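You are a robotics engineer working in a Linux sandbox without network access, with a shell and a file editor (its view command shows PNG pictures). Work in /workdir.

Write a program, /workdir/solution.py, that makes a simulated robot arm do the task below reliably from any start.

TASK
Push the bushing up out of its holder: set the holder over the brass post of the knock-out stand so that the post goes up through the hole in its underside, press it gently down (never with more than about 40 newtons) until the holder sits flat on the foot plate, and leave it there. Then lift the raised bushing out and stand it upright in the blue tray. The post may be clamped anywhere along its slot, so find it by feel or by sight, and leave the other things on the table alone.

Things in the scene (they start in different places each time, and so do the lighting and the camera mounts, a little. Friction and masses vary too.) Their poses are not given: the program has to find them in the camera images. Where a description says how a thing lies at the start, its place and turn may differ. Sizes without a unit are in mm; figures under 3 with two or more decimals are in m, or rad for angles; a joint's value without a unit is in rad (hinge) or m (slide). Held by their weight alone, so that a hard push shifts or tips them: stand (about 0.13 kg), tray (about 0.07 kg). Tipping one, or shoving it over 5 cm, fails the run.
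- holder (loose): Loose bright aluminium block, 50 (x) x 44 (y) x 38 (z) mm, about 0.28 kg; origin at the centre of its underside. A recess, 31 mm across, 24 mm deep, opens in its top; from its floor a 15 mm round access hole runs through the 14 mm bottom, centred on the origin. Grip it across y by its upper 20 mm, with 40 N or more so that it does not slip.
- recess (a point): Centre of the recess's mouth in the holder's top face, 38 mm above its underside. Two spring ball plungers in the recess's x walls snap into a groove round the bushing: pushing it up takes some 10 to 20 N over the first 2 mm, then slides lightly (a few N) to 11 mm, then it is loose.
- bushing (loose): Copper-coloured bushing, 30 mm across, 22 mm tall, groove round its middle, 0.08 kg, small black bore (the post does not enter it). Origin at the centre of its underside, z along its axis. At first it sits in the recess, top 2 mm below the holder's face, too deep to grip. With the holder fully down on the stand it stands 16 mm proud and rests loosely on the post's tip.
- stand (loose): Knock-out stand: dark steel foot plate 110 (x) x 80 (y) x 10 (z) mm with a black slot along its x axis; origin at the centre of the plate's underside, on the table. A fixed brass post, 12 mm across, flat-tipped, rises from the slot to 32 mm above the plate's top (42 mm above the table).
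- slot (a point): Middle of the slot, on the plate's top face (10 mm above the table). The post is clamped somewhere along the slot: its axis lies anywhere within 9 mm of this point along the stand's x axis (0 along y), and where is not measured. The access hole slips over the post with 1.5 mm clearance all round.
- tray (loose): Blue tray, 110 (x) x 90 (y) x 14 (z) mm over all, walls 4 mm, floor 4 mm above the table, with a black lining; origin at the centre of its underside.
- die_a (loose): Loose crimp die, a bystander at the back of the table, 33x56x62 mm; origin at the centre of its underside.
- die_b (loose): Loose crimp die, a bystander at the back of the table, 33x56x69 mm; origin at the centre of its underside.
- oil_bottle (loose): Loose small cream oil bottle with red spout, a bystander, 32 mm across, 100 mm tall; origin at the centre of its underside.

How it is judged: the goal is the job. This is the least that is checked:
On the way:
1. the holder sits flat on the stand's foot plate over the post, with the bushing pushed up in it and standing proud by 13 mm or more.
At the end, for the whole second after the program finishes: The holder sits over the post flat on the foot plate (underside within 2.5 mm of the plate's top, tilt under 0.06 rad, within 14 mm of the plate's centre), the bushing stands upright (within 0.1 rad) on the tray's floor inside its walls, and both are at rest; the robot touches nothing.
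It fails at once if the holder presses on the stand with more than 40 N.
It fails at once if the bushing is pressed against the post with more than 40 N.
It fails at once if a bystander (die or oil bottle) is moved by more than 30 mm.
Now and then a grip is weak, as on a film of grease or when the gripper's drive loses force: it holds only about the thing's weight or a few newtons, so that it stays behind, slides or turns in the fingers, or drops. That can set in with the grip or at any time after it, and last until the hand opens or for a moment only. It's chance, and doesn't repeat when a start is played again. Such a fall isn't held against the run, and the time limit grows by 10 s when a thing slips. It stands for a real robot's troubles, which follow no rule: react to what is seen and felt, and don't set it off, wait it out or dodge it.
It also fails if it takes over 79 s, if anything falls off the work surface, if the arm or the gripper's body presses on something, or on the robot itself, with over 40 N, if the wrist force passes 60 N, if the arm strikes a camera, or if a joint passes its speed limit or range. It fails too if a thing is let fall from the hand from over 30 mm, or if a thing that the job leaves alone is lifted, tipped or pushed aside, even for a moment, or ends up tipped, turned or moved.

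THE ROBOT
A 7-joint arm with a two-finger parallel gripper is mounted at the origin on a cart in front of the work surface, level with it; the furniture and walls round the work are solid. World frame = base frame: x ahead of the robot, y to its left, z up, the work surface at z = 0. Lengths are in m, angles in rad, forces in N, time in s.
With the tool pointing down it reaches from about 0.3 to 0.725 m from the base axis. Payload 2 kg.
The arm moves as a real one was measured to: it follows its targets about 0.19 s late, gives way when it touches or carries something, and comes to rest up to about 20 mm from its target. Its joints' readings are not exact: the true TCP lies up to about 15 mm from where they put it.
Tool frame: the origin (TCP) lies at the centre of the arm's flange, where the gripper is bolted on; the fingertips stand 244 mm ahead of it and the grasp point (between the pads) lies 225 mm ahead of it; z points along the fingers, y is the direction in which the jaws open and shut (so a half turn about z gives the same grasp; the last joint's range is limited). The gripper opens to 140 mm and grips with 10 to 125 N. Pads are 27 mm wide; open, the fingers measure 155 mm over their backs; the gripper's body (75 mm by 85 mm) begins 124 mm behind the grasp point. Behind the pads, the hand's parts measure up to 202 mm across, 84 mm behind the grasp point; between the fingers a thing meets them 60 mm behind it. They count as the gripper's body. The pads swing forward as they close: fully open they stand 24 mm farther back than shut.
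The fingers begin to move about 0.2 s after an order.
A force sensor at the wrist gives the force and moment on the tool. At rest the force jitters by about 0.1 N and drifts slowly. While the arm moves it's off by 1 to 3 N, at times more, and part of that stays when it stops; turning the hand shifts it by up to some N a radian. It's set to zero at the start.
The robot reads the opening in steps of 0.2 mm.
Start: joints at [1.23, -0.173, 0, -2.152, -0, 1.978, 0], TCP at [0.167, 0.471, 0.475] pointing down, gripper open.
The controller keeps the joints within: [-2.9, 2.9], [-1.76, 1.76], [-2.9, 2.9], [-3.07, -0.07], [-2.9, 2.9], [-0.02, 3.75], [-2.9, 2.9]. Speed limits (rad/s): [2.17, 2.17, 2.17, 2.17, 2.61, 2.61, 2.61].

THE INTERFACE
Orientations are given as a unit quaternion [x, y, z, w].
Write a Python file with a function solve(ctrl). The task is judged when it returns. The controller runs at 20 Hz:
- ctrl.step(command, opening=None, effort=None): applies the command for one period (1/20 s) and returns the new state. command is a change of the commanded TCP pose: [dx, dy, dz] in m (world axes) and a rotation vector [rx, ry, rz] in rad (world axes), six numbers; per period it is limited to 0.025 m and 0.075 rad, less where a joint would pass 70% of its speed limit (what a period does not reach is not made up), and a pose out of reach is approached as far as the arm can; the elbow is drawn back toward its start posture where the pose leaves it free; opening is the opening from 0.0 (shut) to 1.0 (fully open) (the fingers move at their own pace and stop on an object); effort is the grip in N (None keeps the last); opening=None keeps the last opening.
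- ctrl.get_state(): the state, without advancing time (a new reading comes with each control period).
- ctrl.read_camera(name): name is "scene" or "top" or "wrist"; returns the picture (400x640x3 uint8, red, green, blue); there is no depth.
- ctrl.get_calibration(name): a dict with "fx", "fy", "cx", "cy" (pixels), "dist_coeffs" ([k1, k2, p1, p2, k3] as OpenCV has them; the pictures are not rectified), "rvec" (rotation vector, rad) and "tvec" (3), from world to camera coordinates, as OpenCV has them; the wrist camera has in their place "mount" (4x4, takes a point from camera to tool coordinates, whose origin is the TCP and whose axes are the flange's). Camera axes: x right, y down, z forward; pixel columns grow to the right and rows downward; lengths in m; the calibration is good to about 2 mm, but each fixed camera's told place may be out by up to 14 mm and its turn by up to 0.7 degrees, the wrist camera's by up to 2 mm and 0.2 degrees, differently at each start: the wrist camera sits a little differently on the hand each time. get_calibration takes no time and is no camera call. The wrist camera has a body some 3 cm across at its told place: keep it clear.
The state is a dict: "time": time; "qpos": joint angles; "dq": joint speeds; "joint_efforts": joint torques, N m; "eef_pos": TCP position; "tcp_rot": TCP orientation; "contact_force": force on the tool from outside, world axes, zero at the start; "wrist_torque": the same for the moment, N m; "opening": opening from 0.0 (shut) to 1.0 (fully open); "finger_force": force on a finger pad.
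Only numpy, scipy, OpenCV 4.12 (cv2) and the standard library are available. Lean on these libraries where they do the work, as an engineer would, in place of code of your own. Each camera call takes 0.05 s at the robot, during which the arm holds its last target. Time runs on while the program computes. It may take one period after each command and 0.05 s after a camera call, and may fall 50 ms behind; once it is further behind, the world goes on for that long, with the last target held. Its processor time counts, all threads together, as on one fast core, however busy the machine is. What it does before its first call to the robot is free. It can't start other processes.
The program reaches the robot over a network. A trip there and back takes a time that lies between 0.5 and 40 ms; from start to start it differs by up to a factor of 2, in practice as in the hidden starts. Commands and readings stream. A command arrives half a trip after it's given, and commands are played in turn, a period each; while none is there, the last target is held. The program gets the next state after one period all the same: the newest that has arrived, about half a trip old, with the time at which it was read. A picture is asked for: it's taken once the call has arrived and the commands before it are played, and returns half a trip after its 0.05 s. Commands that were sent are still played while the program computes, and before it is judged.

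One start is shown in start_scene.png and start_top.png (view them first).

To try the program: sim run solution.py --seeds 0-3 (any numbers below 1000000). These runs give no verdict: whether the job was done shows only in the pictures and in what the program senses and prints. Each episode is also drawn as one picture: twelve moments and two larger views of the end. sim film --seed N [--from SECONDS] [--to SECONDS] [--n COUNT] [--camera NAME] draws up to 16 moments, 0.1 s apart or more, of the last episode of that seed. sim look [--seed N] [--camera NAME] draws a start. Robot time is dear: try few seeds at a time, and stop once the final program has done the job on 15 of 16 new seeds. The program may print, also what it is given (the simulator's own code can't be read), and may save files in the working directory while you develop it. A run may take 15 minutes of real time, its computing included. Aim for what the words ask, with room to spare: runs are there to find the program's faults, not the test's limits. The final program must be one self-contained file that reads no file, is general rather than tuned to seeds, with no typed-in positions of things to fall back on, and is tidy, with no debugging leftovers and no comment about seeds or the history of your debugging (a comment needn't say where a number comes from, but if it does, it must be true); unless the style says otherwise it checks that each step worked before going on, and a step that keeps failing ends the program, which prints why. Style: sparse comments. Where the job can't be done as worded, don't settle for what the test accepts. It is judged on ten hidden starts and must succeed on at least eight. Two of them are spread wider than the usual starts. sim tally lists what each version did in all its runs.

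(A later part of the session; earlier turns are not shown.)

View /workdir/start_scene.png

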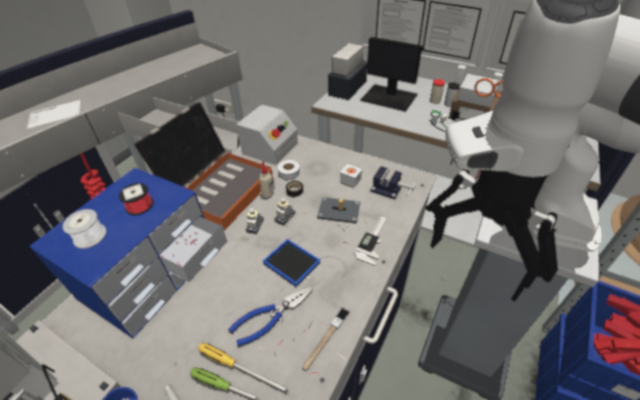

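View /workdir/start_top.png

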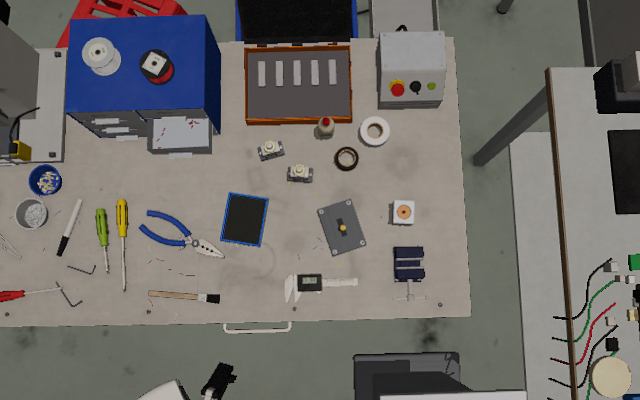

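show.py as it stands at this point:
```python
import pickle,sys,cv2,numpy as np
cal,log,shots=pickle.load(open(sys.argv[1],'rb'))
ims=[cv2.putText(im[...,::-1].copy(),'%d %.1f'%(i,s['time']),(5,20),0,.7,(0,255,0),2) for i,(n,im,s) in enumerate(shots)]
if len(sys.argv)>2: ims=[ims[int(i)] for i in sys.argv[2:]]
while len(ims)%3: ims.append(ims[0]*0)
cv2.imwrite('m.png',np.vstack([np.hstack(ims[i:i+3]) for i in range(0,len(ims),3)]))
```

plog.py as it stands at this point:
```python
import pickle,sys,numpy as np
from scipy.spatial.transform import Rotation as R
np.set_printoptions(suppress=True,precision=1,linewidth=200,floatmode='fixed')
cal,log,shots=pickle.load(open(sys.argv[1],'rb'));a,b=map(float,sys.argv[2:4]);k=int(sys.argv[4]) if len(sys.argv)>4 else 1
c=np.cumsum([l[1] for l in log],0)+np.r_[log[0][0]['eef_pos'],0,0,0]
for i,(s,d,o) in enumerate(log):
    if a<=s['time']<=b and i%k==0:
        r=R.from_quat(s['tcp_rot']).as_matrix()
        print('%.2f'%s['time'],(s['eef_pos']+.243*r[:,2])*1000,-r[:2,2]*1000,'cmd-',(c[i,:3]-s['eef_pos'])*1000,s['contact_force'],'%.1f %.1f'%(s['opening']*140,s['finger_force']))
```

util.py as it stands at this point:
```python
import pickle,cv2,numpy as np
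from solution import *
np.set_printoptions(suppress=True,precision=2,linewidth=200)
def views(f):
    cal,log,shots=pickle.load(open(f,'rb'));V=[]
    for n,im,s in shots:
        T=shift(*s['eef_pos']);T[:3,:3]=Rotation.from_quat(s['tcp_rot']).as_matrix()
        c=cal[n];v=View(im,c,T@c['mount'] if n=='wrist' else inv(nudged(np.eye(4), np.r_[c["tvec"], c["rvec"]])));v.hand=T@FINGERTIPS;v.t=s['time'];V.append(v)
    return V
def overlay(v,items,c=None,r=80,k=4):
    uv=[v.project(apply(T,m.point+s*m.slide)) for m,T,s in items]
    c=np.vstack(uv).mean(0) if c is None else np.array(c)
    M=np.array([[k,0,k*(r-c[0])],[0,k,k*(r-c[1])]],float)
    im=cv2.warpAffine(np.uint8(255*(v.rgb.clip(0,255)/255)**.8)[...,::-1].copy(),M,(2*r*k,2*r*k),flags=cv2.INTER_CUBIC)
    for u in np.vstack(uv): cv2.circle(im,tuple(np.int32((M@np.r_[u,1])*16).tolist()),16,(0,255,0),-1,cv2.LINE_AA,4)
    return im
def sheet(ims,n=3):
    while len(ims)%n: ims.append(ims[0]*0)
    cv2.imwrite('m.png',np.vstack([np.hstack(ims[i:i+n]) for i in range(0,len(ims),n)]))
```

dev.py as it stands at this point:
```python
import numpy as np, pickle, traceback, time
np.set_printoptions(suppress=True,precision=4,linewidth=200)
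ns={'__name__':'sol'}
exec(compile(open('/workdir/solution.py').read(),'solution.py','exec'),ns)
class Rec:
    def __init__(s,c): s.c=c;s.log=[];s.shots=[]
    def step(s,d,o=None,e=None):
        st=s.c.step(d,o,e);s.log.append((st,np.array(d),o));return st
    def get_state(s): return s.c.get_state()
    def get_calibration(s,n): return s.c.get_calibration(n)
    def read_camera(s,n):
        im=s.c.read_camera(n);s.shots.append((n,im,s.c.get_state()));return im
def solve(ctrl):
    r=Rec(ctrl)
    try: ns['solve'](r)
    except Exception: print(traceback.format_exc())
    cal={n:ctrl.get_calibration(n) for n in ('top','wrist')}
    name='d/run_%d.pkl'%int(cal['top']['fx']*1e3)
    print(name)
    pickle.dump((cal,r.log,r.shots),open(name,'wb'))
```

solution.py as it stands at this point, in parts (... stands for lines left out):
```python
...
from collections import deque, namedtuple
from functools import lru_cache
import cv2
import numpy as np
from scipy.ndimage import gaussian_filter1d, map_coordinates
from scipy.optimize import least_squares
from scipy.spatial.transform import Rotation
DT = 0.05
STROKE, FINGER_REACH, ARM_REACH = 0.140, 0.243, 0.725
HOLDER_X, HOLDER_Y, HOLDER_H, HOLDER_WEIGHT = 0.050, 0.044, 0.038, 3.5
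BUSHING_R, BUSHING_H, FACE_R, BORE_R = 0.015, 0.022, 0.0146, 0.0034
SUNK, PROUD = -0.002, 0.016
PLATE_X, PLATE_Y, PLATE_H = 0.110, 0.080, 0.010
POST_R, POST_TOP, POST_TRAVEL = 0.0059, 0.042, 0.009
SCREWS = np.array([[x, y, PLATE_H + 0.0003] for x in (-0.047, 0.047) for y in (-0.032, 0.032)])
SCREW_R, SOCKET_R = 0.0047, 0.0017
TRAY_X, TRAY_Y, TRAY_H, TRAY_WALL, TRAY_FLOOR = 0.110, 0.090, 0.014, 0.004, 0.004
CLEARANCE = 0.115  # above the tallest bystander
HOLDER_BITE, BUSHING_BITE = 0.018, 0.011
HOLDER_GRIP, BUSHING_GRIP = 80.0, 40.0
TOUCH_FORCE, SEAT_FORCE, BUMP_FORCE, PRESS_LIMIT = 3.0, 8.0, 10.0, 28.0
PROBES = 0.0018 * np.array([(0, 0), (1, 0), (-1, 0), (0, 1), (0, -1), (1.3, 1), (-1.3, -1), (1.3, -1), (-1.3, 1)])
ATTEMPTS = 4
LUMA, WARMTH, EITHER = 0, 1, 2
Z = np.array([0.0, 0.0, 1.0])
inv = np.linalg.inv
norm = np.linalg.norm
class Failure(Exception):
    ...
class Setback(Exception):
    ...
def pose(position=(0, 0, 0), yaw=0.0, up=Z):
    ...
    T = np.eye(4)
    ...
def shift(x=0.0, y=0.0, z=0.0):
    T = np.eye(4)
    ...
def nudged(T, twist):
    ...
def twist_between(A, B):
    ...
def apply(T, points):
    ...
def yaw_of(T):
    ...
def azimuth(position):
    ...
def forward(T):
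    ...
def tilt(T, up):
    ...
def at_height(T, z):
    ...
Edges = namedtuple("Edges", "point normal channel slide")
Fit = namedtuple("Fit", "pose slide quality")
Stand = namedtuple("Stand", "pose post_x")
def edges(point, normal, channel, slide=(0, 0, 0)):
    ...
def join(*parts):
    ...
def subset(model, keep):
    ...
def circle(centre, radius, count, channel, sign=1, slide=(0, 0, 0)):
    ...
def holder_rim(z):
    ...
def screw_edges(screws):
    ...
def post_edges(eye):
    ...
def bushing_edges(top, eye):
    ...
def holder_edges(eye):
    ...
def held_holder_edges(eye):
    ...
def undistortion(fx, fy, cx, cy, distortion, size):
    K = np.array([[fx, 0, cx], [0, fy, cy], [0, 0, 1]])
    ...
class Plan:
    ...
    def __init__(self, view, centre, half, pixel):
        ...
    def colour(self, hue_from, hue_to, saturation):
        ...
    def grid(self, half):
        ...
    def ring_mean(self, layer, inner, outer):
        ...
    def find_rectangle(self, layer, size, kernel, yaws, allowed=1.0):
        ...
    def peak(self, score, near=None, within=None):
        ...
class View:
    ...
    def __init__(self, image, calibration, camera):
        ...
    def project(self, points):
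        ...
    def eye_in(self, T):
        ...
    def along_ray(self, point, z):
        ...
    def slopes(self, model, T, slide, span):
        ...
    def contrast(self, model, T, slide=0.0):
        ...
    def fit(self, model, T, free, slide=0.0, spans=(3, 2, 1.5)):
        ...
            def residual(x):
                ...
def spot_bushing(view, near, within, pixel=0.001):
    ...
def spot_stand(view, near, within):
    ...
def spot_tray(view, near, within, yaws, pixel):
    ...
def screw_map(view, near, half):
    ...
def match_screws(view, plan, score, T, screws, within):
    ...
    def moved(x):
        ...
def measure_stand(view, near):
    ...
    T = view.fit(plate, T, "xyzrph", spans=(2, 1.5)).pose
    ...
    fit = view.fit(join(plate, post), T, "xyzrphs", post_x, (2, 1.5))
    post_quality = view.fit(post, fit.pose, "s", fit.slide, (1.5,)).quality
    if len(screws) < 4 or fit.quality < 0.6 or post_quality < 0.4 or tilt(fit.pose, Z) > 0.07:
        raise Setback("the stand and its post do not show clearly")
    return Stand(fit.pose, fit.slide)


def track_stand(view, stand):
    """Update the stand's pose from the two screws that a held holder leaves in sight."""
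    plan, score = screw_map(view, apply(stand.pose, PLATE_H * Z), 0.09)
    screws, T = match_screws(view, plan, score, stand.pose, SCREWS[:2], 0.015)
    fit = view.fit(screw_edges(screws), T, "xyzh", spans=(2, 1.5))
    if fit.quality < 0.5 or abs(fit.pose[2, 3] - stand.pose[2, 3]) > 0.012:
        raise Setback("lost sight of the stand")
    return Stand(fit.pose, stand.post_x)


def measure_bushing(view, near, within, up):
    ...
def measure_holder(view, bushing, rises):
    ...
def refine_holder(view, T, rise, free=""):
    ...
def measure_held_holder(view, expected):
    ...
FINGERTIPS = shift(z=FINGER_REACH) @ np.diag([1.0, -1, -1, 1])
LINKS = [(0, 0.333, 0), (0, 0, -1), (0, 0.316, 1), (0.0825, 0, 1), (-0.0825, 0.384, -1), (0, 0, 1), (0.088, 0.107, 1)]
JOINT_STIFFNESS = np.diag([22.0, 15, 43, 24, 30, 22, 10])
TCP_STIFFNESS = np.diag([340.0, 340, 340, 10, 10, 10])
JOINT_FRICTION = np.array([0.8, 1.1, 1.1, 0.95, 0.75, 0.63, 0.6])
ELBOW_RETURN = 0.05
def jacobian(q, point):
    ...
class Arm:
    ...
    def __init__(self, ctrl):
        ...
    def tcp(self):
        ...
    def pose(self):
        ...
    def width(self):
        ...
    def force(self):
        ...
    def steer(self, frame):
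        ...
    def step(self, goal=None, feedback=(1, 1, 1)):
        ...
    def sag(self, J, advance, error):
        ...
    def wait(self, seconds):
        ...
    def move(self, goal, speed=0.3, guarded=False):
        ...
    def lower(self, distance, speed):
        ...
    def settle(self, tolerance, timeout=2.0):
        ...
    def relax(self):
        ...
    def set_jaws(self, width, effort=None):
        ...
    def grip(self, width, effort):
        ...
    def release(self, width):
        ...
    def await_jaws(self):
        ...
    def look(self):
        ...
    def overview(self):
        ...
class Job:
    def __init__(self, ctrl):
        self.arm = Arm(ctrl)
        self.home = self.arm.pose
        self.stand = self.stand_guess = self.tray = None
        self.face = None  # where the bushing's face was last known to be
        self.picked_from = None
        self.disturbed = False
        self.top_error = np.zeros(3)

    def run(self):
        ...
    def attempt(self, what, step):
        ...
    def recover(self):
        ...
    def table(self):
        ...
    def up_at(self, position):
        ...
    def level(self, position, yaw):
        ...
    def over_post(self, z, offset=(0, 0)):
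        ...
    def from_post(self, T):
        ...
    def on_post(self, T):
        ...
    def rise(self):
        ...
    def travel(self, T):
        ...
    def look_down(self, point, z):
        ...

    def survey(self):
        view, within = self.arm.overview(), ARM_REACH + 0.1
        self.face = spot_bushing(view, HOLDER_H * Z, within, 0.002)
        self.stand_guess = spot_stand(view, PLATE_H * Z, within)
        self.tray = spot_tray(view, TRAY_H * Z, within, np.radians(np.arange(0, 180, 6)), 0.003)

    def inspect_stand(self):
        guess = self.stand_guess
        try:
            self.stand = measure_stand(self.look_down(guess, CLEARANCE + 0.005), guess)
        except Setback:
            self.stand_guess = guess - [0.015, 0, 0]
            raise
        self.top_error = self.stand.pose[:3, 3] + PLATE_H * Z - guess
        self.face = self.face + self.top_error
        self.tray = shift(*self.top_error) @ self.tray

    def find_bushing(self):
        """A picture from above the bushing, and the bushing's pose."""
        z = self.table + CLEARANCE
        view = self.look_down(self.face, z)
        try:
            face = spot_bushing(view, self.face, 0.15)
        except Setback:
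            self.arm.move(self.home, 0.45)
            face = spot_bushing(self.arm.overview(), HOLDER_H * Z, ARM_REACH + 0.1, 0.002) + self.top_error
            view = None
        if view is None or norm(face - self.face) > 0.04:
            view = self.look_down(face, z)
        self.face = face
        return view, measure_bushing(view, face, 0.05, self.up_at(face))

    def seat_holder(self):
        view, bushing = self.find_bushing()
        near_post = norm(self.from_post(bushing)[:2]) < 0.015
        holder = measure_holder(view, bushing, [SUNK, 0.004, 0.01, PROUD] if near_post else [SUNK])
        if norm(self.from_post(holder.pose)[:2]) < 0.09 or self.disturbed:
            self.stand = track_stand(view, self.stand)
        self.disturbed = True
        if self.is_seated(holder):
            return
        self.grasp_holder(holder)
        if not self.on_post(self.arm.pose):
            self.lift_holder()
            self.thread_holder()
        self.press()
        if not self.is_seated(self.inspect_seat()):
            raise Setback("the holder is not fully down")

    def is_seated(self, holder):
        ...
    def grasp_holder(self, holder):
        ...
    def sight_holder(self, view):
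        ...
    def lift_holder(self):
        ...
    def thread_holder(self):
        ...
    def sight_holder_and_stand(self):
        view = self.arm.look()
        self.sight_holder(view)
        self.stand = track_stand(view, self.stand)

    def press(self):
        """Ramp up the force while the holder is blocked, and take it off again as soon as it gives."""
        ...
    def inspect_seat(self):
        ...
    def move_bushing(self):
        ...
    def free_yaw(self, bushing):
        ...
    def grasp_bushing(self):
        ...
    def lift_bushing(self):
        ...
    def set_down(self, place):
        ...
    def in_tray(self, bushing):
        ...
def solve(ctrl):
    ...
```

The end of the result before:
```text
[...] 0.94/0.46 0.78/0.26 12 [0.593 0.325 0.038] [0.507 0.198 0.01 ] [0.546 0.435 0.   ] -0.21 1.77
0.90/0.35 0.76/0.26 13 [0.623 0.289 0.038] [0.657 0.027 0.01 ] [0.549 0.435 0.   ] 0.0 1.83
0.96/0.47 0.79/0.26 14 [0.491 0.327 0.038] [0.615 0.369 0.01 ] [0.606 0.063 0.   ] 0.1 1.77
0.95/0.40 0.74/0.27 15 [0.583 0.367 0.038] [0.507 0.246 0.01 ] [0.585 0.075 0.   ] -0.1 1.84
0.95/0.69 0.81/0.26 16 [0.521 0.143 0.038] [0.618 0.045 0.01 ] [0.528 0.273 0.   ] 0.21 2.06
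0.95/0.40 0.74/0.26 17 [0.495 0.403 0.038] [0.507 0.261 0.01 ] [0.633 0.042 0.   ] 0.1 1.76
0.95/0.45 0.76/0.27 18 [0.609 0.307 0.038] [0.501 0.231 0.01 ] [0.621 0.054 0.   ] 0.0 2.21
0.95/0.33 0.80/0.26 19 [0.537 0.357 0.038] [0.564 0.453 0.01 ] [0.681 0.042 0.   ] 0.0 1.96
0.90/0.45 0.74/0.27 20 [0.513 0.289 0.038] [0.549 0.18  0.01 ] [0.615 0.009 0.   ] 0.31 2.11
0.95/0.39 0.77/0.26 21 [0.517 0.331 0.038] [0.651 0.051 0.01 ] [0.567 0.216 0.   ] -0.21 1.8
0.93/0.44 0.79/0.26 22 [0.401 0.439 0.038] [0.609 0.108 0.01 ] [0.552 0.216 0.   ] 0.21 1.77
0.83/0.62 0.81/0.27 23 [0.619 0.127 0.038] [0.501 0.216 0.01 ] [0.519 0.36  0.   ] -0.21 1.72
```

```bash
cd /workdir; cat > ed.py <<'E'
class Ed:
    def __init__(s): s.s=open('solution.py').read()
    def rep(s,a,b):
        assert a in s.s,a
        s.s=s.s.replace(a,b)
    def between(s,a,b,new):
        i=s.s.index(a);j=s.s.index(b,i) if b else len(s.s);s.s=s.s[:i]+new+s.s[j:]
    def save(s): open('solution.py','w').write(s.s)
E
python3 - <<'E'
from ed import Ed
e=Ed()
e.rep('''def track_stand(view, stand):
    """Update the stand's pose from the two screws that a held holder leaves in sight."""''','''def track_stand(view, stand, screws=SCREWS):
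    """Update the stand's pose from its screws while the post is hidden."""''')
e.rep("stand.pose, SCREWS[:2], 0.015)","stand.pose, screws, 0.015)")
e.rep('''        self.sight_holder(view)
        self.stand = track_stand(view, self.stand)
''','''        self.sight_holder(view)
        self.stand_lost = True
        self.stand = track_stand(view, self.stand, SCREWS[:2])
        self.stand_lost = False
''')
e.rep("self.disturbed = False","self.stand_lost = False")
e.between("        if norm(self.from_post(holder.pose)[:2]) < 0.09","        if self.is_seated(holder)",'''        if near_post:
            self.stand = track_stand(view, self.stand)
        elif self.stand_lost:
            self.stand = self.find_stand(apply(self.stand.pose, PLATE_H * Z))
''')
e.between("    def inspect_stand","    def find_bushing",'''    def find_stand(self, guess):
        """Measure the stand from above, from a second viewpoint if the first is poor."""
        try:
            return measure_stand(self.look_down(guess, CLEARANCE + 0.01), guess)
        except Setback:
            return measure_stand(self.look_down(guess + [0.02, 0.03, 0], CLEARANCE + 0.03), guess)

    def inspect_stand(self):
        self.stand = self.find_stand(self.stand_guess)
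        self.top_error = apply(self.stand.pose, PLATE_H * Z) - self.stand_guess
        print("stand", self.stand.pose[:3, 2:].T * 1000, self.stand.post_x, self.top_error)
        self.face = self.face + self.top_error
        self.tray = shift(*self.top_error) @ self.tray

''')
e.save()
E
sed -i 's/precision=4/precision=1/' dev.py; sim run dev.py --seeds 1-3
```

```text
seed 1: ran (35.98 s, 0.92 s of it while the program computed)
  peaks (forces smoothed over 0.04 s; joint_speed as a share of its limit): {'wrist_N': 7.2, 'joint_speed': 0.42}
  printed:
    stand [[-26.1   8.  999.6]
     [582.  429.7  12.5]] -0.006689207971066054 [ 0. -0.  0.]
    seat [-123.6 -192.    -2.9] (np.float64(-0.002), np.float64(0.9328358208955224)) 0.007641797079920933
    holder [543.7 202.8   9.8] (np.float64(-0.002), np.float64(0.9104477611940298))
    held [-0.2 -0.6 -3.3  0.  -1.8 -0. ]
    held [-0.  0.  0.  0.  0.  0.]
    held [-0.2 -0.   0.3 -0.   3.1  0. ]
    probe [0. 0.] False [ 0.2  0.1 34.6]
    pressed [-0.6  0.3  9.8] 5.5155054066161195 8.23353537029196
    seat [ 0.8 -0.5 10.9] (np.float64(0.014899721129798333), np.float64(0.9323308270676691)) 3.386255146921712e-06
    bushing [ 1.3 -1.7 41.1]
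    held bushing [ 1.4  0.  -2. ]
    set down [ 0.2  0.7 -2. ]
    in tray [-0.5 -1.3 10.5]
    done: the holder is on the stand and the bushing stands in the tray
    d/run_612007.pkl
seed 2: ran (34.85 s, 0.78 s of it while the program computed)
  peaks (forces smoothed over 0.04 s; joint_speed as a share of its limit): {'wrist_N': 6.96, 'joint_speed': 0.34}
  printed:
    stand [[-21.    0.9 999.8]
     [535.7 275.5   9.5]] 0.008165190640063432 [ 0. -0.  0.]
    seat [ 226.9 -139.3   -0.7] (np.float64(-0.002), np.float64(0.9850746268656716)) 0.008356712434977117
    holder [691.4  52.3  10.8] (np.float64(-0.002), np.float64(0.9626865671641791))
    held [-2.1  1.4  2.2 -0.  35.7  0. ]
    held [  2.4  -0.2  -2.1  -0.  -40.2   0. ]
    held [ 0.2 -0.  -0.3  0.  -3.7 -0. ]
    probe [0. 0.] False [-0.2 -0.2 34.6]
    pressed [-2.1 -2.2 10.3] 5.065207914480251 19.558656835240026
    seat [ 0.7  0.9 11.4] (np.float64(0.015069012403478153), np.float64(0.9701492537313433)) 1.543260655241626e-06
    bushing [ 1.3  0.6 41.3]
    held bushing [ 2.1  1.6 -5.5]
    set down [ 0.6 -0.8  1.1]
    in tray [-0.9  1.9 15.5]
    done: the holder is on the stand and the bushing stands in the tray
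    d/run_612007.pkl
seed 3: ran (47.68 s, 1.35 s of it while the program computed)
  peaks (forces smoothed over 0.04 s; joint_speed as a share of its limit): {'wrist_N': 6.89, 'joint_speed': 0.3}
  printed:
    stand [[-21.3   8.3 999.7]
     [545.9 355.6  10.9]] -0.004099454161690804 [0. 0. 0.]
    seat [ -11.8 -139.6   -1.5] (np.float64(-0.002), np.float64(0.835820895522388)) 0.004467773672454969
    holder [538.2 217.   10.7] (np.float64(-0.002), np.float64(0.8432835820895522))
    held [ -0.3   1.    0.3  -0.  -18.    0. ]
    held [ 0.1 -0.  -1.3  0.  14.1  0. ]
    held [-0.   0.   0.4 -0.  -6.   0. ]
    probe [0. 0.] False [-0.1 -0.2 34.8]
    pressed [-1.5 -0.5  9.8] 6.0481831836503845 8.571542557827957
    seat [ 0.  -0.6 11.8] (np.float64(0.014035552364053003), np.float64(0.8507462686567164)) 1.9883677498697945e-06
    bushing [ 0.4 -0.7 40.4]
    held bushing [ 3.7  0.7 -6.4]
    27.1 s: trying to stand the bushing in the tray: the bushing slides in the fingers
    set down [0.2 1.  5.2]
    in tray [-126.6  314.9   40. ]
    bushing [ 0.1 -1.1 41.7]
    held bushing [ 2.9  1.3 -4.8]
    set down [0.  0.4 4.8]
    in tray [-1.4  0.4 14. ]
    done: the holder is on the stand and the bushing stands in the tray
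    d/run_612007.pkl
seed 1 drawn, picture: /workdir/pics/film_31_1.png
seed 2 drawn, picture: /workdir/pics/film_31_2.png
seed 3 drawn, picture: /workdir/pics/film_31_3.png
3 run
```

View /workdir/pics/film_31_3.png

```bash
cd /workdir; python3 show.py d/run_612007.pkl; sed -i "s/int(cal\['top'\]\['fx'\]\*1e3)/int(abs(cal['top']['tvec'][0])*1e6)/" dev.py; cp d/run_612007.pkl d/s3.pkl; python3 plog.py d/s3.pkl 18 27.5 2
```

View /workdir/m.png

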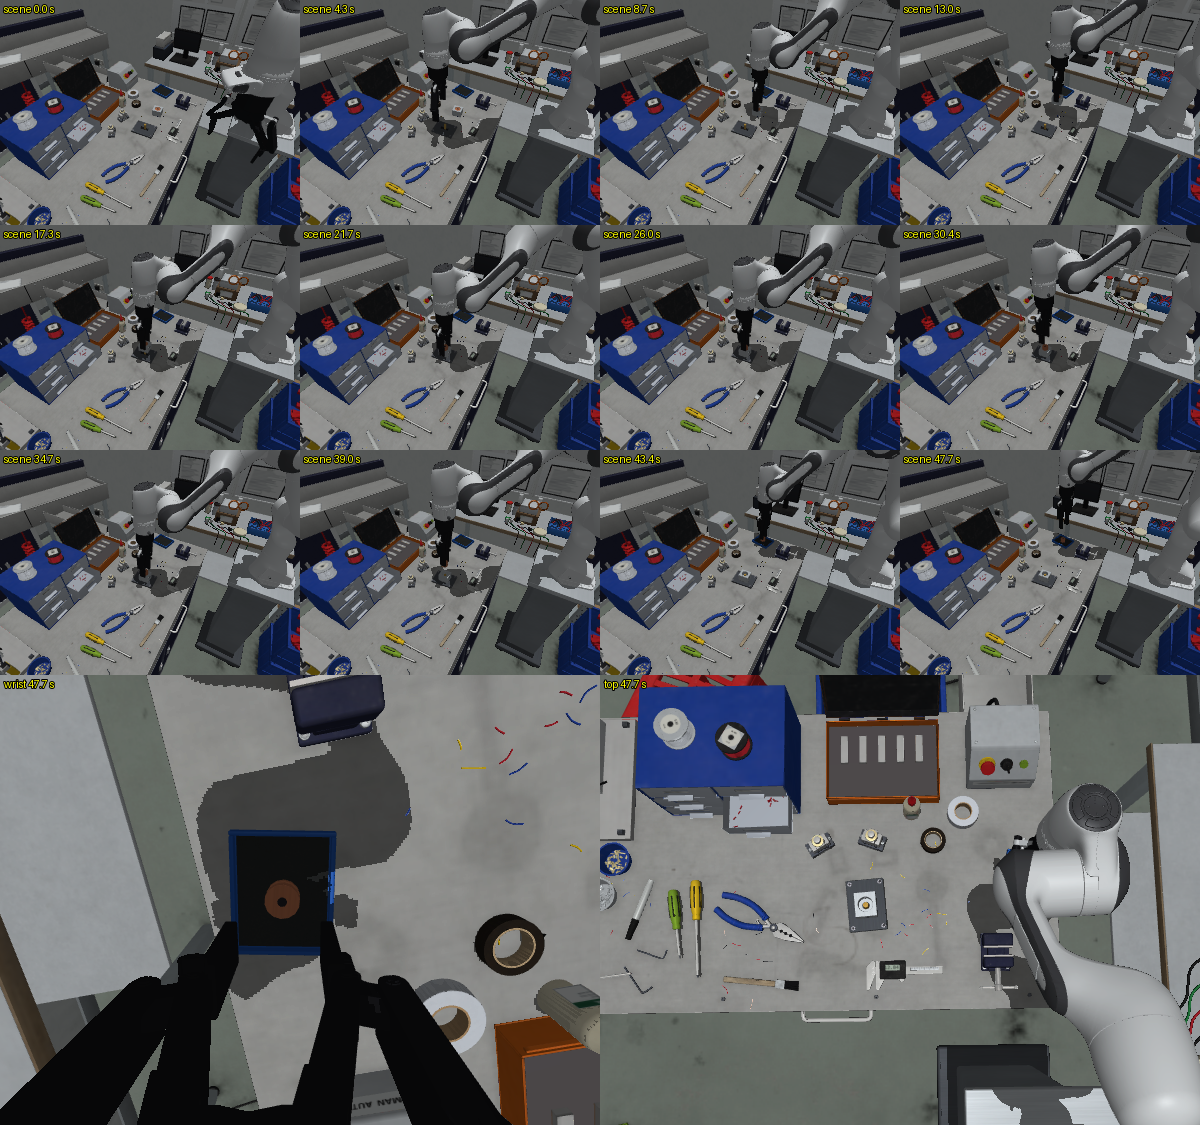

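```text
18.01 [540.6 356.2  74.8] [-15.9   9.2] cmd- [ 3.4  3.9 12.0] [ 0.3 -0.5 -4.0] 40.4 71.7
18.11 [540.3 356.6  74.8] [-15.6   8.7] cmd- [ 3.5  1.9 12.8] [-0.1 -0.8 -4.1] 40.4 71.7
18.21 [540.4 356.7  74.9] [-15.9   8.6] cmd- [5.9 1.6 9.3] [ 0.5 -0.8 -3.8] 40.4 71.7
18.31 [540.4 356.6  74.8] [-15.8   8.7] cmd- [6.7 0.6 7.2] [ 0.4 -0.9 -3.8] 40.4 71.7
18.41 [540.5 356.2  74.3] [-15.1   9.4] cmd- [7.5 1.6 5.8] [ 0.3 -1.0 -3.7] 40.4 71.7
18.51 [540.4 355.4  73.0] [-13.7  10.6] cmd- [6.0 4.3 6.1] [ 0.6 -1.3 -3.9] 40.4 71.7
18.61 [540.6 355.3  71.7] [-13.6  10.7] cmd- [5.2 4.5 6.0] [ 0.3 -0.6 -4.1] 40.4 71.7
18.71 [540.8 355.6  70.5] [-13.8  10.4] cmd- [1.2 2.2 5.0] [ 0.1 -0.4 -4.3] 40.4 71.7
18.81 [540.7 355.5  69.3] [-13.0  10.9] cmd- [-0.3  1.7  4.9] [ 0.3 -0.5 -4.3] 40.4 71.7
18.91 [540.7 355.8  68.2] [-13.1  10.8] cmd- [-0.4  1.2  4.2] [ 0.5 -0.6 -3.9] 40.4 71.7
19.01 [540.7 356.1  67.2] [-13.5  10.4] cmd- [-0.2  1.0  4.1] [ 0.1 -0.6 -4.1] 40.4 71.7
19.11 [540.4 356.1  65.9] [-12.9  10.7] cmd- [0.3 0.7 4.3] [ 0.0 -0.6 -4.1] 40.4 71.7
19.21 [540.3 356.1  64.6] [-12.9  10.6] cmd- [0.2 0.6 4.5] [ 0.3 -0.7 -4.1] 40.4 71.7
19.31 [540.4 356.2  63.3] [-13.1  10.4] cmd- [0.4 0.4 4.7] [ 0.1 -0.9 -4.0] 40.4 71.7
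19.41 [540.3 356.2  62.2] [-12.8  10.5] cmd- [0.5 0.2 4.3] [-0.0 -1.0 -3.8] 40.4 71.7
19.51 [540.4 356.2  61.1] [-13.0  10.4] cmd- [0.4 0.2 4.1] [ 0.2 -1.2 -4.1] 40.4 71.7
19.61 [540.4 356.3  59.9] [-13.0  10.2] cmd- [0.6 0.2 4.4] [-0.0 -0.8 -3.9] 40.4 71.7
19.71 [540.3 356.2  58.6] [-12.7  10.3] cmd- [0.6 0.2 4.3] [ 0.2 -0.8 -4.0] 40.4 71.7
19.81 [540.4 356.4  57.7] [-13.1  10.0] cmd- [ 0.6 -0.3  3.4] [ 0.2 -0.8 -3.0] 40.4 71.9
19.91 [540.5 356.4  57.3] [-13.4   9.8] cmd- [ 0.8 -0.4  2.4] [ 0.1 -0.5 -2.5] 40.4 71.9
20.01 [540.5 356.4  56.9] [-13.7   9.6] cmd- [ 1.0 -0.3  1.6] [-0.2 -0.4 -1.5] 40.6 71.8
20.11 [540.5 356.4  56.6] [-14.0   9.3] cmd- [ 1.6 -1.2 -0.3] [-0.6 -0.6 -1.2] 40.6 71.7
20.21 [540.5 356.5  56.4] [-14.0   9.0] cmd- [ 4.4 -0.1 -2.0] [-0.7 -0.7 -0.1] 40.6 71.7
20.31 [540.3 356.3  56.0] [-12.9   8.5] cmd- [ 5.3  1.3 -3.3] [-0.7 -0.4  1.1] 40.6 71.7
20.41 [540.3 356.2  55.7] [-12.1   8.3] cmd- [ 4.7  2.6 -5.5] [-0.3 -0.1  1.9] 40.6 71.7
20.51 [540.0 356.1  55.1] [-11.3   8.8] cmd- [ 4.8  3.4 -8.1] [-0.3 -0.3  1.5] 40.6 71.8
20.61 [539.1 355.4  52.2] [-7.7 11.1] cmd- [ 5.4  4.0 -5.5] [ 0.9 -0.2 -0.0] 40.6 71.7
20.71 [539.2 355.5  47.9] [-7.0 11.4] cmd- [ 5.0  3.1 -1.7] [-0.3 -1.3 -2.8] 40.6 71.3
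20.81 [539.2 355.5  42.9] [-5.5 12.3] cmd- [-0.1 -0.4 -1.0] [ 0.5 -0.4 -3.8] 40.6 71.3
20.91 [539.2 355.4  40.3] [-5.1 13.3] cmd- [-0.3 -0.6 -5.5] [ 0.5 -0.9 -0.9] 40.6 71.4
21.01 [539.5 355.4  40.3] [-6.2 13.3] cmd- [-0.2 -0.6 -8.6] [-0.7 -1.4  3.7] 40.6 71.8
21.11 [539.7 355.6  40.2] [-7.1 12.7] cmd- [-0.0 -0.6 -3.9] [-1.2 -1.6  5.3] 40.6 72.0
21.21 [540.1 355.8  40.2] [-8.1 12.0] cmd- [-1.4 -1.2 -2.2] [-0.9 -1.6  3.9] 40.6 72.0
21.31 [540.3 356.0  40.3] [-9.0 11.4] cmd- [-3.6 -2.9  1.3] [-0.9 -1.5  3.1] 40.6 71.8
21.41 [540.5 356.1  40.3] [-9.5 11.1] cmd- [-4.3 -3.1  2.1] [-0.8 -1.7  2.9] 40.6 71.8
21.51 [540.5 356.1  40.3] [-9.8 10.8] cmd- [-4.2 -3.2  2.2] [-0.7 -1.5  2.6] 40.6 71.8
21.61 [540.6 356.2  40.1] [-10.7  10.2] cmd- [-3.7 -3.2  2.5] [ 0.2 -0.6 -0.4] 46.5 0.0
21.71 [540.6 356.3  39.0] [-12.5   8.8] cmd- [-3.1 -2.5  4.7] [ 0.4 -0.5 -0.3] 61.8 0.0
21.81 [540.4 356.1  38.6] [-12.3   9.0] cmd- [-0.9 -0.9  2.2] [ 0.3 -0.6  0.1] 62.0 0.0
21.91 [540.4 356.1  38.6] [-12.3   9.0] cmd- [ 0.9 -0.1  6.3] [ 0.4 -0.5  0.0] 62.0 0.0
22.01 [540.4 356.1  38.6] [-12.4   9.0] cmd- [0.8 0.3 8.9] [ 0.4 -0.7  0.3] 62.0 0.0
22.11 [540.5 356.1  38.7] [-12.4   8.9] cmd- [-0.2  1.2 13.3] [ 0.5 -0.9 -0.1] 62.0 0.0
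22.21 [541.1 356.4  39.3] [-13.6   8.4] cmd- [-1.3  1.5 18.6] [ 0.2 -0.8 -0.5] 62.0 0.0
22.31 [542.6 356.6  41.6] [-17.4   8.1] cmd- [-2.4  1.5 24.0] [ 0.1 -0.4 -0.6] 62.0 0.0
22.41 [543.4 356.7  46.4] [-20.2   9.2] cmd- [-3.2  1.3 27.4] [-0.3 -0.5 -0.8] 62.0 0.0
22.51 [543.7 357.1  53.8] [-22.4   9.9] cmd- [-3.5  0.8 27.3] [-0.3 -0.6 -0.4] 62.0 0.0
22.61 [543.6 357.7  62.6] [-24.6   9.6] cmd- [-3.7  0.7 24.0] [ 0.4 -1.1 -0.3] 62.0 0.0
22.71 [543.3 358.3  71.2] [-26.5   8.7] cmd- [-3.6  1.0 18.6] [ 0.3 -0.6  0.3] 62.0 0.0
22.81 [542.8 358.6  78.0] [-28.0   7.8] cmd- [-4.4 -0.8 12.5] [-0.0 -0.4 -0.1] 62.0 0.0
22.91 [542.3 358.8  82.0] [-28.8   7.3] cmd- [-6.5 -4.6  8.1] [ 0.2 -0.3  0.1] 62.0 0.0
23.01 [541.3 359.2  83.6] [-26.2   5.0] cmd- [-6.2 -5.1  7.7] [ 0.6 -1.0 -0.3] 62.0 0.0
23.11 [540.5 359.5  83.8] [-23.8   3.5] cmd- [-4.7 -7.3  8.5] [ 0.3 -0.7 -0.4] 62.0 0.0
23.21 [540.6 359.2  83.9] [-23.8   3.7] cmd- [-4.4 -8.0  8.5] [ 0.6 -0.6 -0.3] 62.0 0.0
23.31 [540.8 358.5  84.2] [-23.5   4.4] cmd- [-4.8 -7.2  8.5] [ 0.7 -0.6 -0.5] 62.0 0.0
23.65 [541.0 357.7  85.0] [-23.5   4.9] cmd- [-8.0 -2.3  7.6] [ 0.5 -0.6 -0.6] 62.0 0.0
23.75 [540.9 357.7  85.0] [-23.3   5.1] cmd- [-8.9 -1.3  6.7] [ 0.4 -0.7 -0.6] 62.0 0.0
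23.85 [540.4 357.9  84.9] [-22.7   5.5] cmd- [-3.4  0.2 -2.3] [ 0.2 -0.6 -0.3] 62.0 0.0
23.95 [539.5 358.1  84.3] [-21.6   6.2] cmd- [-0.8 -1.3 -8.0] [ 0.1 -0.1  0.2] 62.0 0.0
24.05 [538.6 357.3  82.4] [-20.0   7.4] cmd- [  0.4  -1.5 -11.6] [ 0.7 -0.6  0.3] 62.0 0.0
24.15 [538.3 356.7  78.5] [-19.9   7.6] cmd- [  0.9  -1.4 -12.6] [-0.2 -0.8 -0.1] 62.0 0.0
24.25 [538.1 356.5  73.0] [-19.6   7.7] cmd- [  1.2  -1.4 -10.3] [ 0.2 -0.2 -0.2] 62.0 0.0
24.35 [537.9 356.5  67.3] [-19.0   8.1] cmd- [ 1.5 -1.6 -5.1] [ 0.3 -0.3 -0.5] 62.0 0.0
24.45 [537.9 356.5  63.0] [-18.4   8.5] cmd- [ 7.7 -0.4  1.9] [ 0.1 -1.2 -0.8] 62.0 0.0
24.55 [538.3 356.3  61.3] [-18.4   8.7] cmd- [ 4.4 -2.2  7.5] [ 0.3 -0.6 -0.8] 62.0 0.0
24.65 [539.0 355.7  61.6] [-19.2   8.9] cmd- [ 1.3 -1.7  8.5] [ 0.5 -0.9 -0.2] 62.0 0.0
24.75 [539.5 355.7  61.9] [-19.9   8.6] cmd- [-0.4  0.2  8.8] [-0.0 -0.6 -0.2] 62.0 0.0
24.85 [539.5 355.7  61.9] [-19.9   8.6] cmd- [-1.2  1.9  9.3] [-0.1 -0.6 -0.3] 62.0 0.0
24.95 [539.5 355.7  62.0] [-20.0   8.6] cmd- [-1.3  2.0  9.6] [ 0.1 -0.7 -0.4] 62.0 0.0
25.05 [539.7 355.9  62.2] [-20.4   8.3] cmd- [-1.8  2.4  9.6] [ 0.1 -0.3 -0.3] 62.0 0.0
25.15 [539.8 356.1  62.3] [-20.7   8.1] cmd- [-1.9  2.2  9.8] [ 0.2 -0.4 -0.2] 62.0 0.0
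25.25 [539.7 356.3  62.4] [-20.8   8.0] cmd- [-3.2 -1.3  7.9] [ 0.2 -0.3 -0.5] 62.0 0.0
25.35 [539.7 356.4  62.5] [-20.9   8.0] cmd- [-4.3 -2.2  7.4] [ 0.1 -0.7 -0.4] 62.0 0.0
25.45 [539.8 356.4  62.6] [-21.1   7.8] cmd- [-4.6 -2.4  7.0] [ 0.1 -0.5 -0.4] 56.1 0.0
25.55 [539.9 356.5  62.8] [-21.4   7.6] cmd- [-3.4 -2.0  6.6] [ 0.0 -0.4 -0.3] 31.2 0.1
25.65 [540.3 356.7  63.9] [-22.9   6.7] cmd- [1.5 1.0 3.3] [-0.1 -1.1 -0.6] 26.7 40.7
25.75 [540.3 356.7  63.9] [-22.9   6.7] cmd- [-5.3 -3.6  6.9] [ 0.2 -0.8 -1.2] 26.7 40.7
25.85 [540.2 356.6  63.7] [-22.7   6.9] cmd- [-5.4 -3.9  8.2] [ 0.1 -1.1 -0.7] 26.7 40.7
25.95 [540.1 356.5  63.6] [-22.4   7.1] cmd- [-5.3 -3.9  9.8] [ 0.2 -0.7 -1.3] 26.7 40.6
26.05 [540.1 356.5  63.5] [-22.3   7.1] cmd- [-0.6 -0.9 13.1] [ 0.2 -0.8 -1.3] 26.7 40.6
26.15 [540.1 356.5  63.8] [-22.6   6.9] cmd- [-0.5 -0.4 15.6] [ 0.4 -0.4 -1.3] 26.7 40.7
26.25 [540.1 356.5  64.9] [-22.5   7.0] cmd- [-0.5 -0.3 17.3] [ 0.1 -0.6 -1.5] 26.7 40.6
26.35 [540.3 356.6  67.2] [-22.6   7.0] cmd- [-0.8 -0.3 17.7] [ 0.1 -0.4 -1.5] 26.7 40.6
26.45 [540.4 356.7  70.1] [-22.7   6.9] cmd- [-0.9 -0.3 17.3] [ 0.3 -0.3 -1.4] 26.7 40.7
26.55 [540.6 356.8  73.2] [-23.2   6.6] cmd- [-1.1 -0.3 16.2] [ 0.2 -0.7 -1.2] 26.7 40.7
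26.65 [540.7 356.8  76.1] [-23.6   6.4] cmd- [-1.2 -0.4 15.1] [ 0.0 -0.8 -1.3] 26.7 40.7
26.75 [540.6 356.7  78.5] [-23.5   6.4] cmd- [-1.9  0.7 13.8] [ 0.2 -0.8 -1.2] 26.7 40.7
26.85 [540.4 356.6  80.2] [-23.4   6.5] cmd- [-2.3  1.4 12.1] [ 0.3 -0.8 -1.4] 26.7 40.7
26.95 [540.2 356.5  81.2] [-23.3   6.6] cmd- [-2.7  2.3 11.5] [ 0.4 -0.9 -1.2] 26.7 40.7
27.12 [539.8 356.7  81.6] [-22.9   6.9] cmd- [-6.3 -2.0  2.6] [ 0.2 -0.8 -1.1] 26.7 40.7
27.23 [539.4 356.9  81.4] [-22.5   7.2] cmd- [-5.3 -4.5  2.9] [ 0.5 -0.6 -0.5] 26.7 40.7
27.32 [538.1 355.9  80.0] [-19.9   9.0] cmd- [-1.2 -1.2  7.1] [-0.2 -0.8 -1.6] 26.7 40.7
27.43 [537.2 355.3  79.1] [-18.2  10.1] cmd- [6.2 3.6 3.4] [ 0.1 -0.9 -1.7] 26.7 40.6
```

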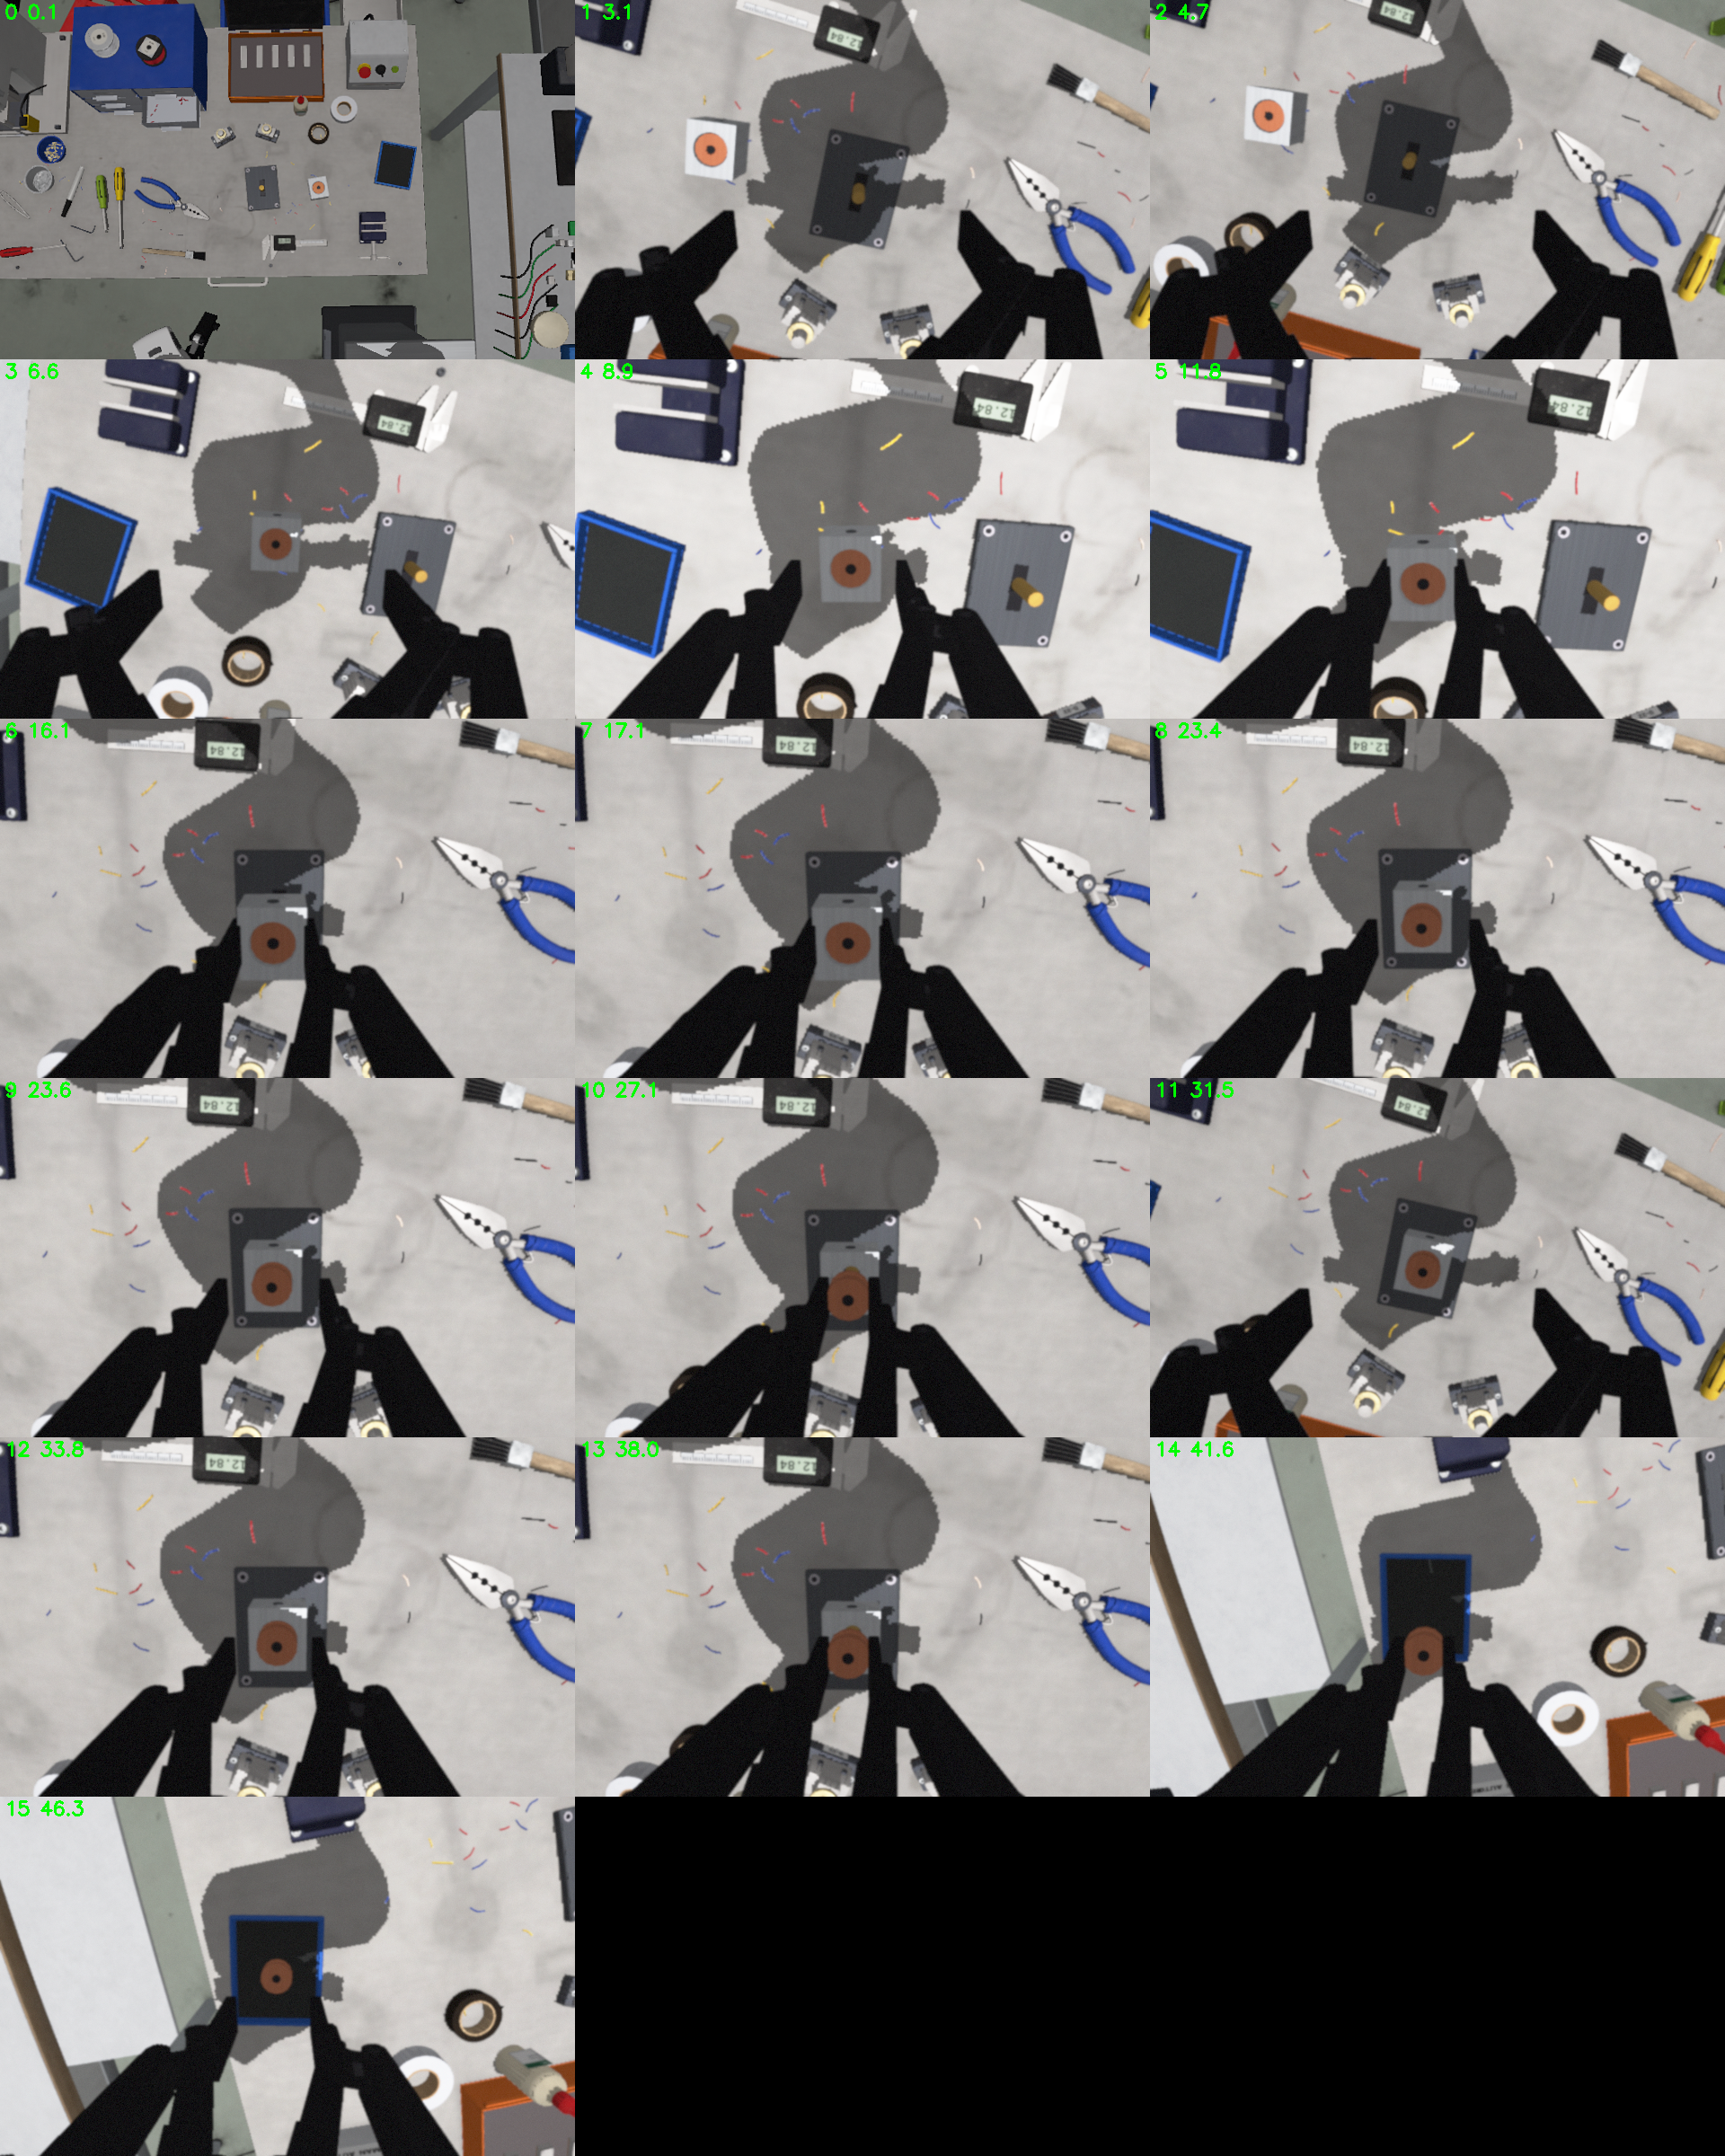

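```bash
cd /workdir; cat > a6.py <<'E'
from util import *
import solution as S
V=views('d/s3.pkl');W=views('d/p1v.pkl')
of=View.fit
last=[]
def fit(self,m,T,free,slide=0.,spans=(3,2,1.5)):
    f=of(self,m,T,free,slide,spans);print('  ',free,len(m.point),f.pose[:3,3]*1000,f.pose[:2,2]*1000,round(f.slide*1000,2),round(f.quality,2));last.append((m,f.pose,f.slide));return f
View.fit=fit
ims=[]
for v,p in ((V[1],[.546,.355,.01]),(V[2],[.546,.355,.01]),(W[1],[.58,.43,.01])):
    try: measure_stand(v,np.array(p));print('ok')
    except Setback as e: print(e)
    ims.append(overlay(v,[last[-2]]))
sheet(ims)
E
python3 a6.py
```

View /workdir/m.png

```text
   xyzrph 108 [545.27 356.45  10.75] [-26.2   -0.37] 0.0 1.0
   xyzrphs 153 [545.11 356.45  11.21] [-19.24  -1.47] -4.12 0.93
   s 45 [545.11 356.45  11.21] [-19.24  -1.47] -4.12 0.78
the stand and its post do not show clearly
   xyzrph 144 [545.98 355.62  10.76] [-24.96   7.05] 0.0 1.0
   xyzrphs 189 [545.93 355.62  10.95] [-21.27   8.33] -4.1 0.94
   s 45 [545.93 355.62  10.95] [-21.27   8.33] -4.1 0.73
ok
   xyzrph 108 [497.9  370.97   3.83] [-23.47  26.73] 0.0 0.33
   xyzrphs 153 [497.06 371.28   7.41] [-1.28  5.47] -9.0 0.27
   s 45 [497.06 371.28   7.41] [-1.28  5.47] -9.0 0.0
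the stand and its post do not show clearly
```

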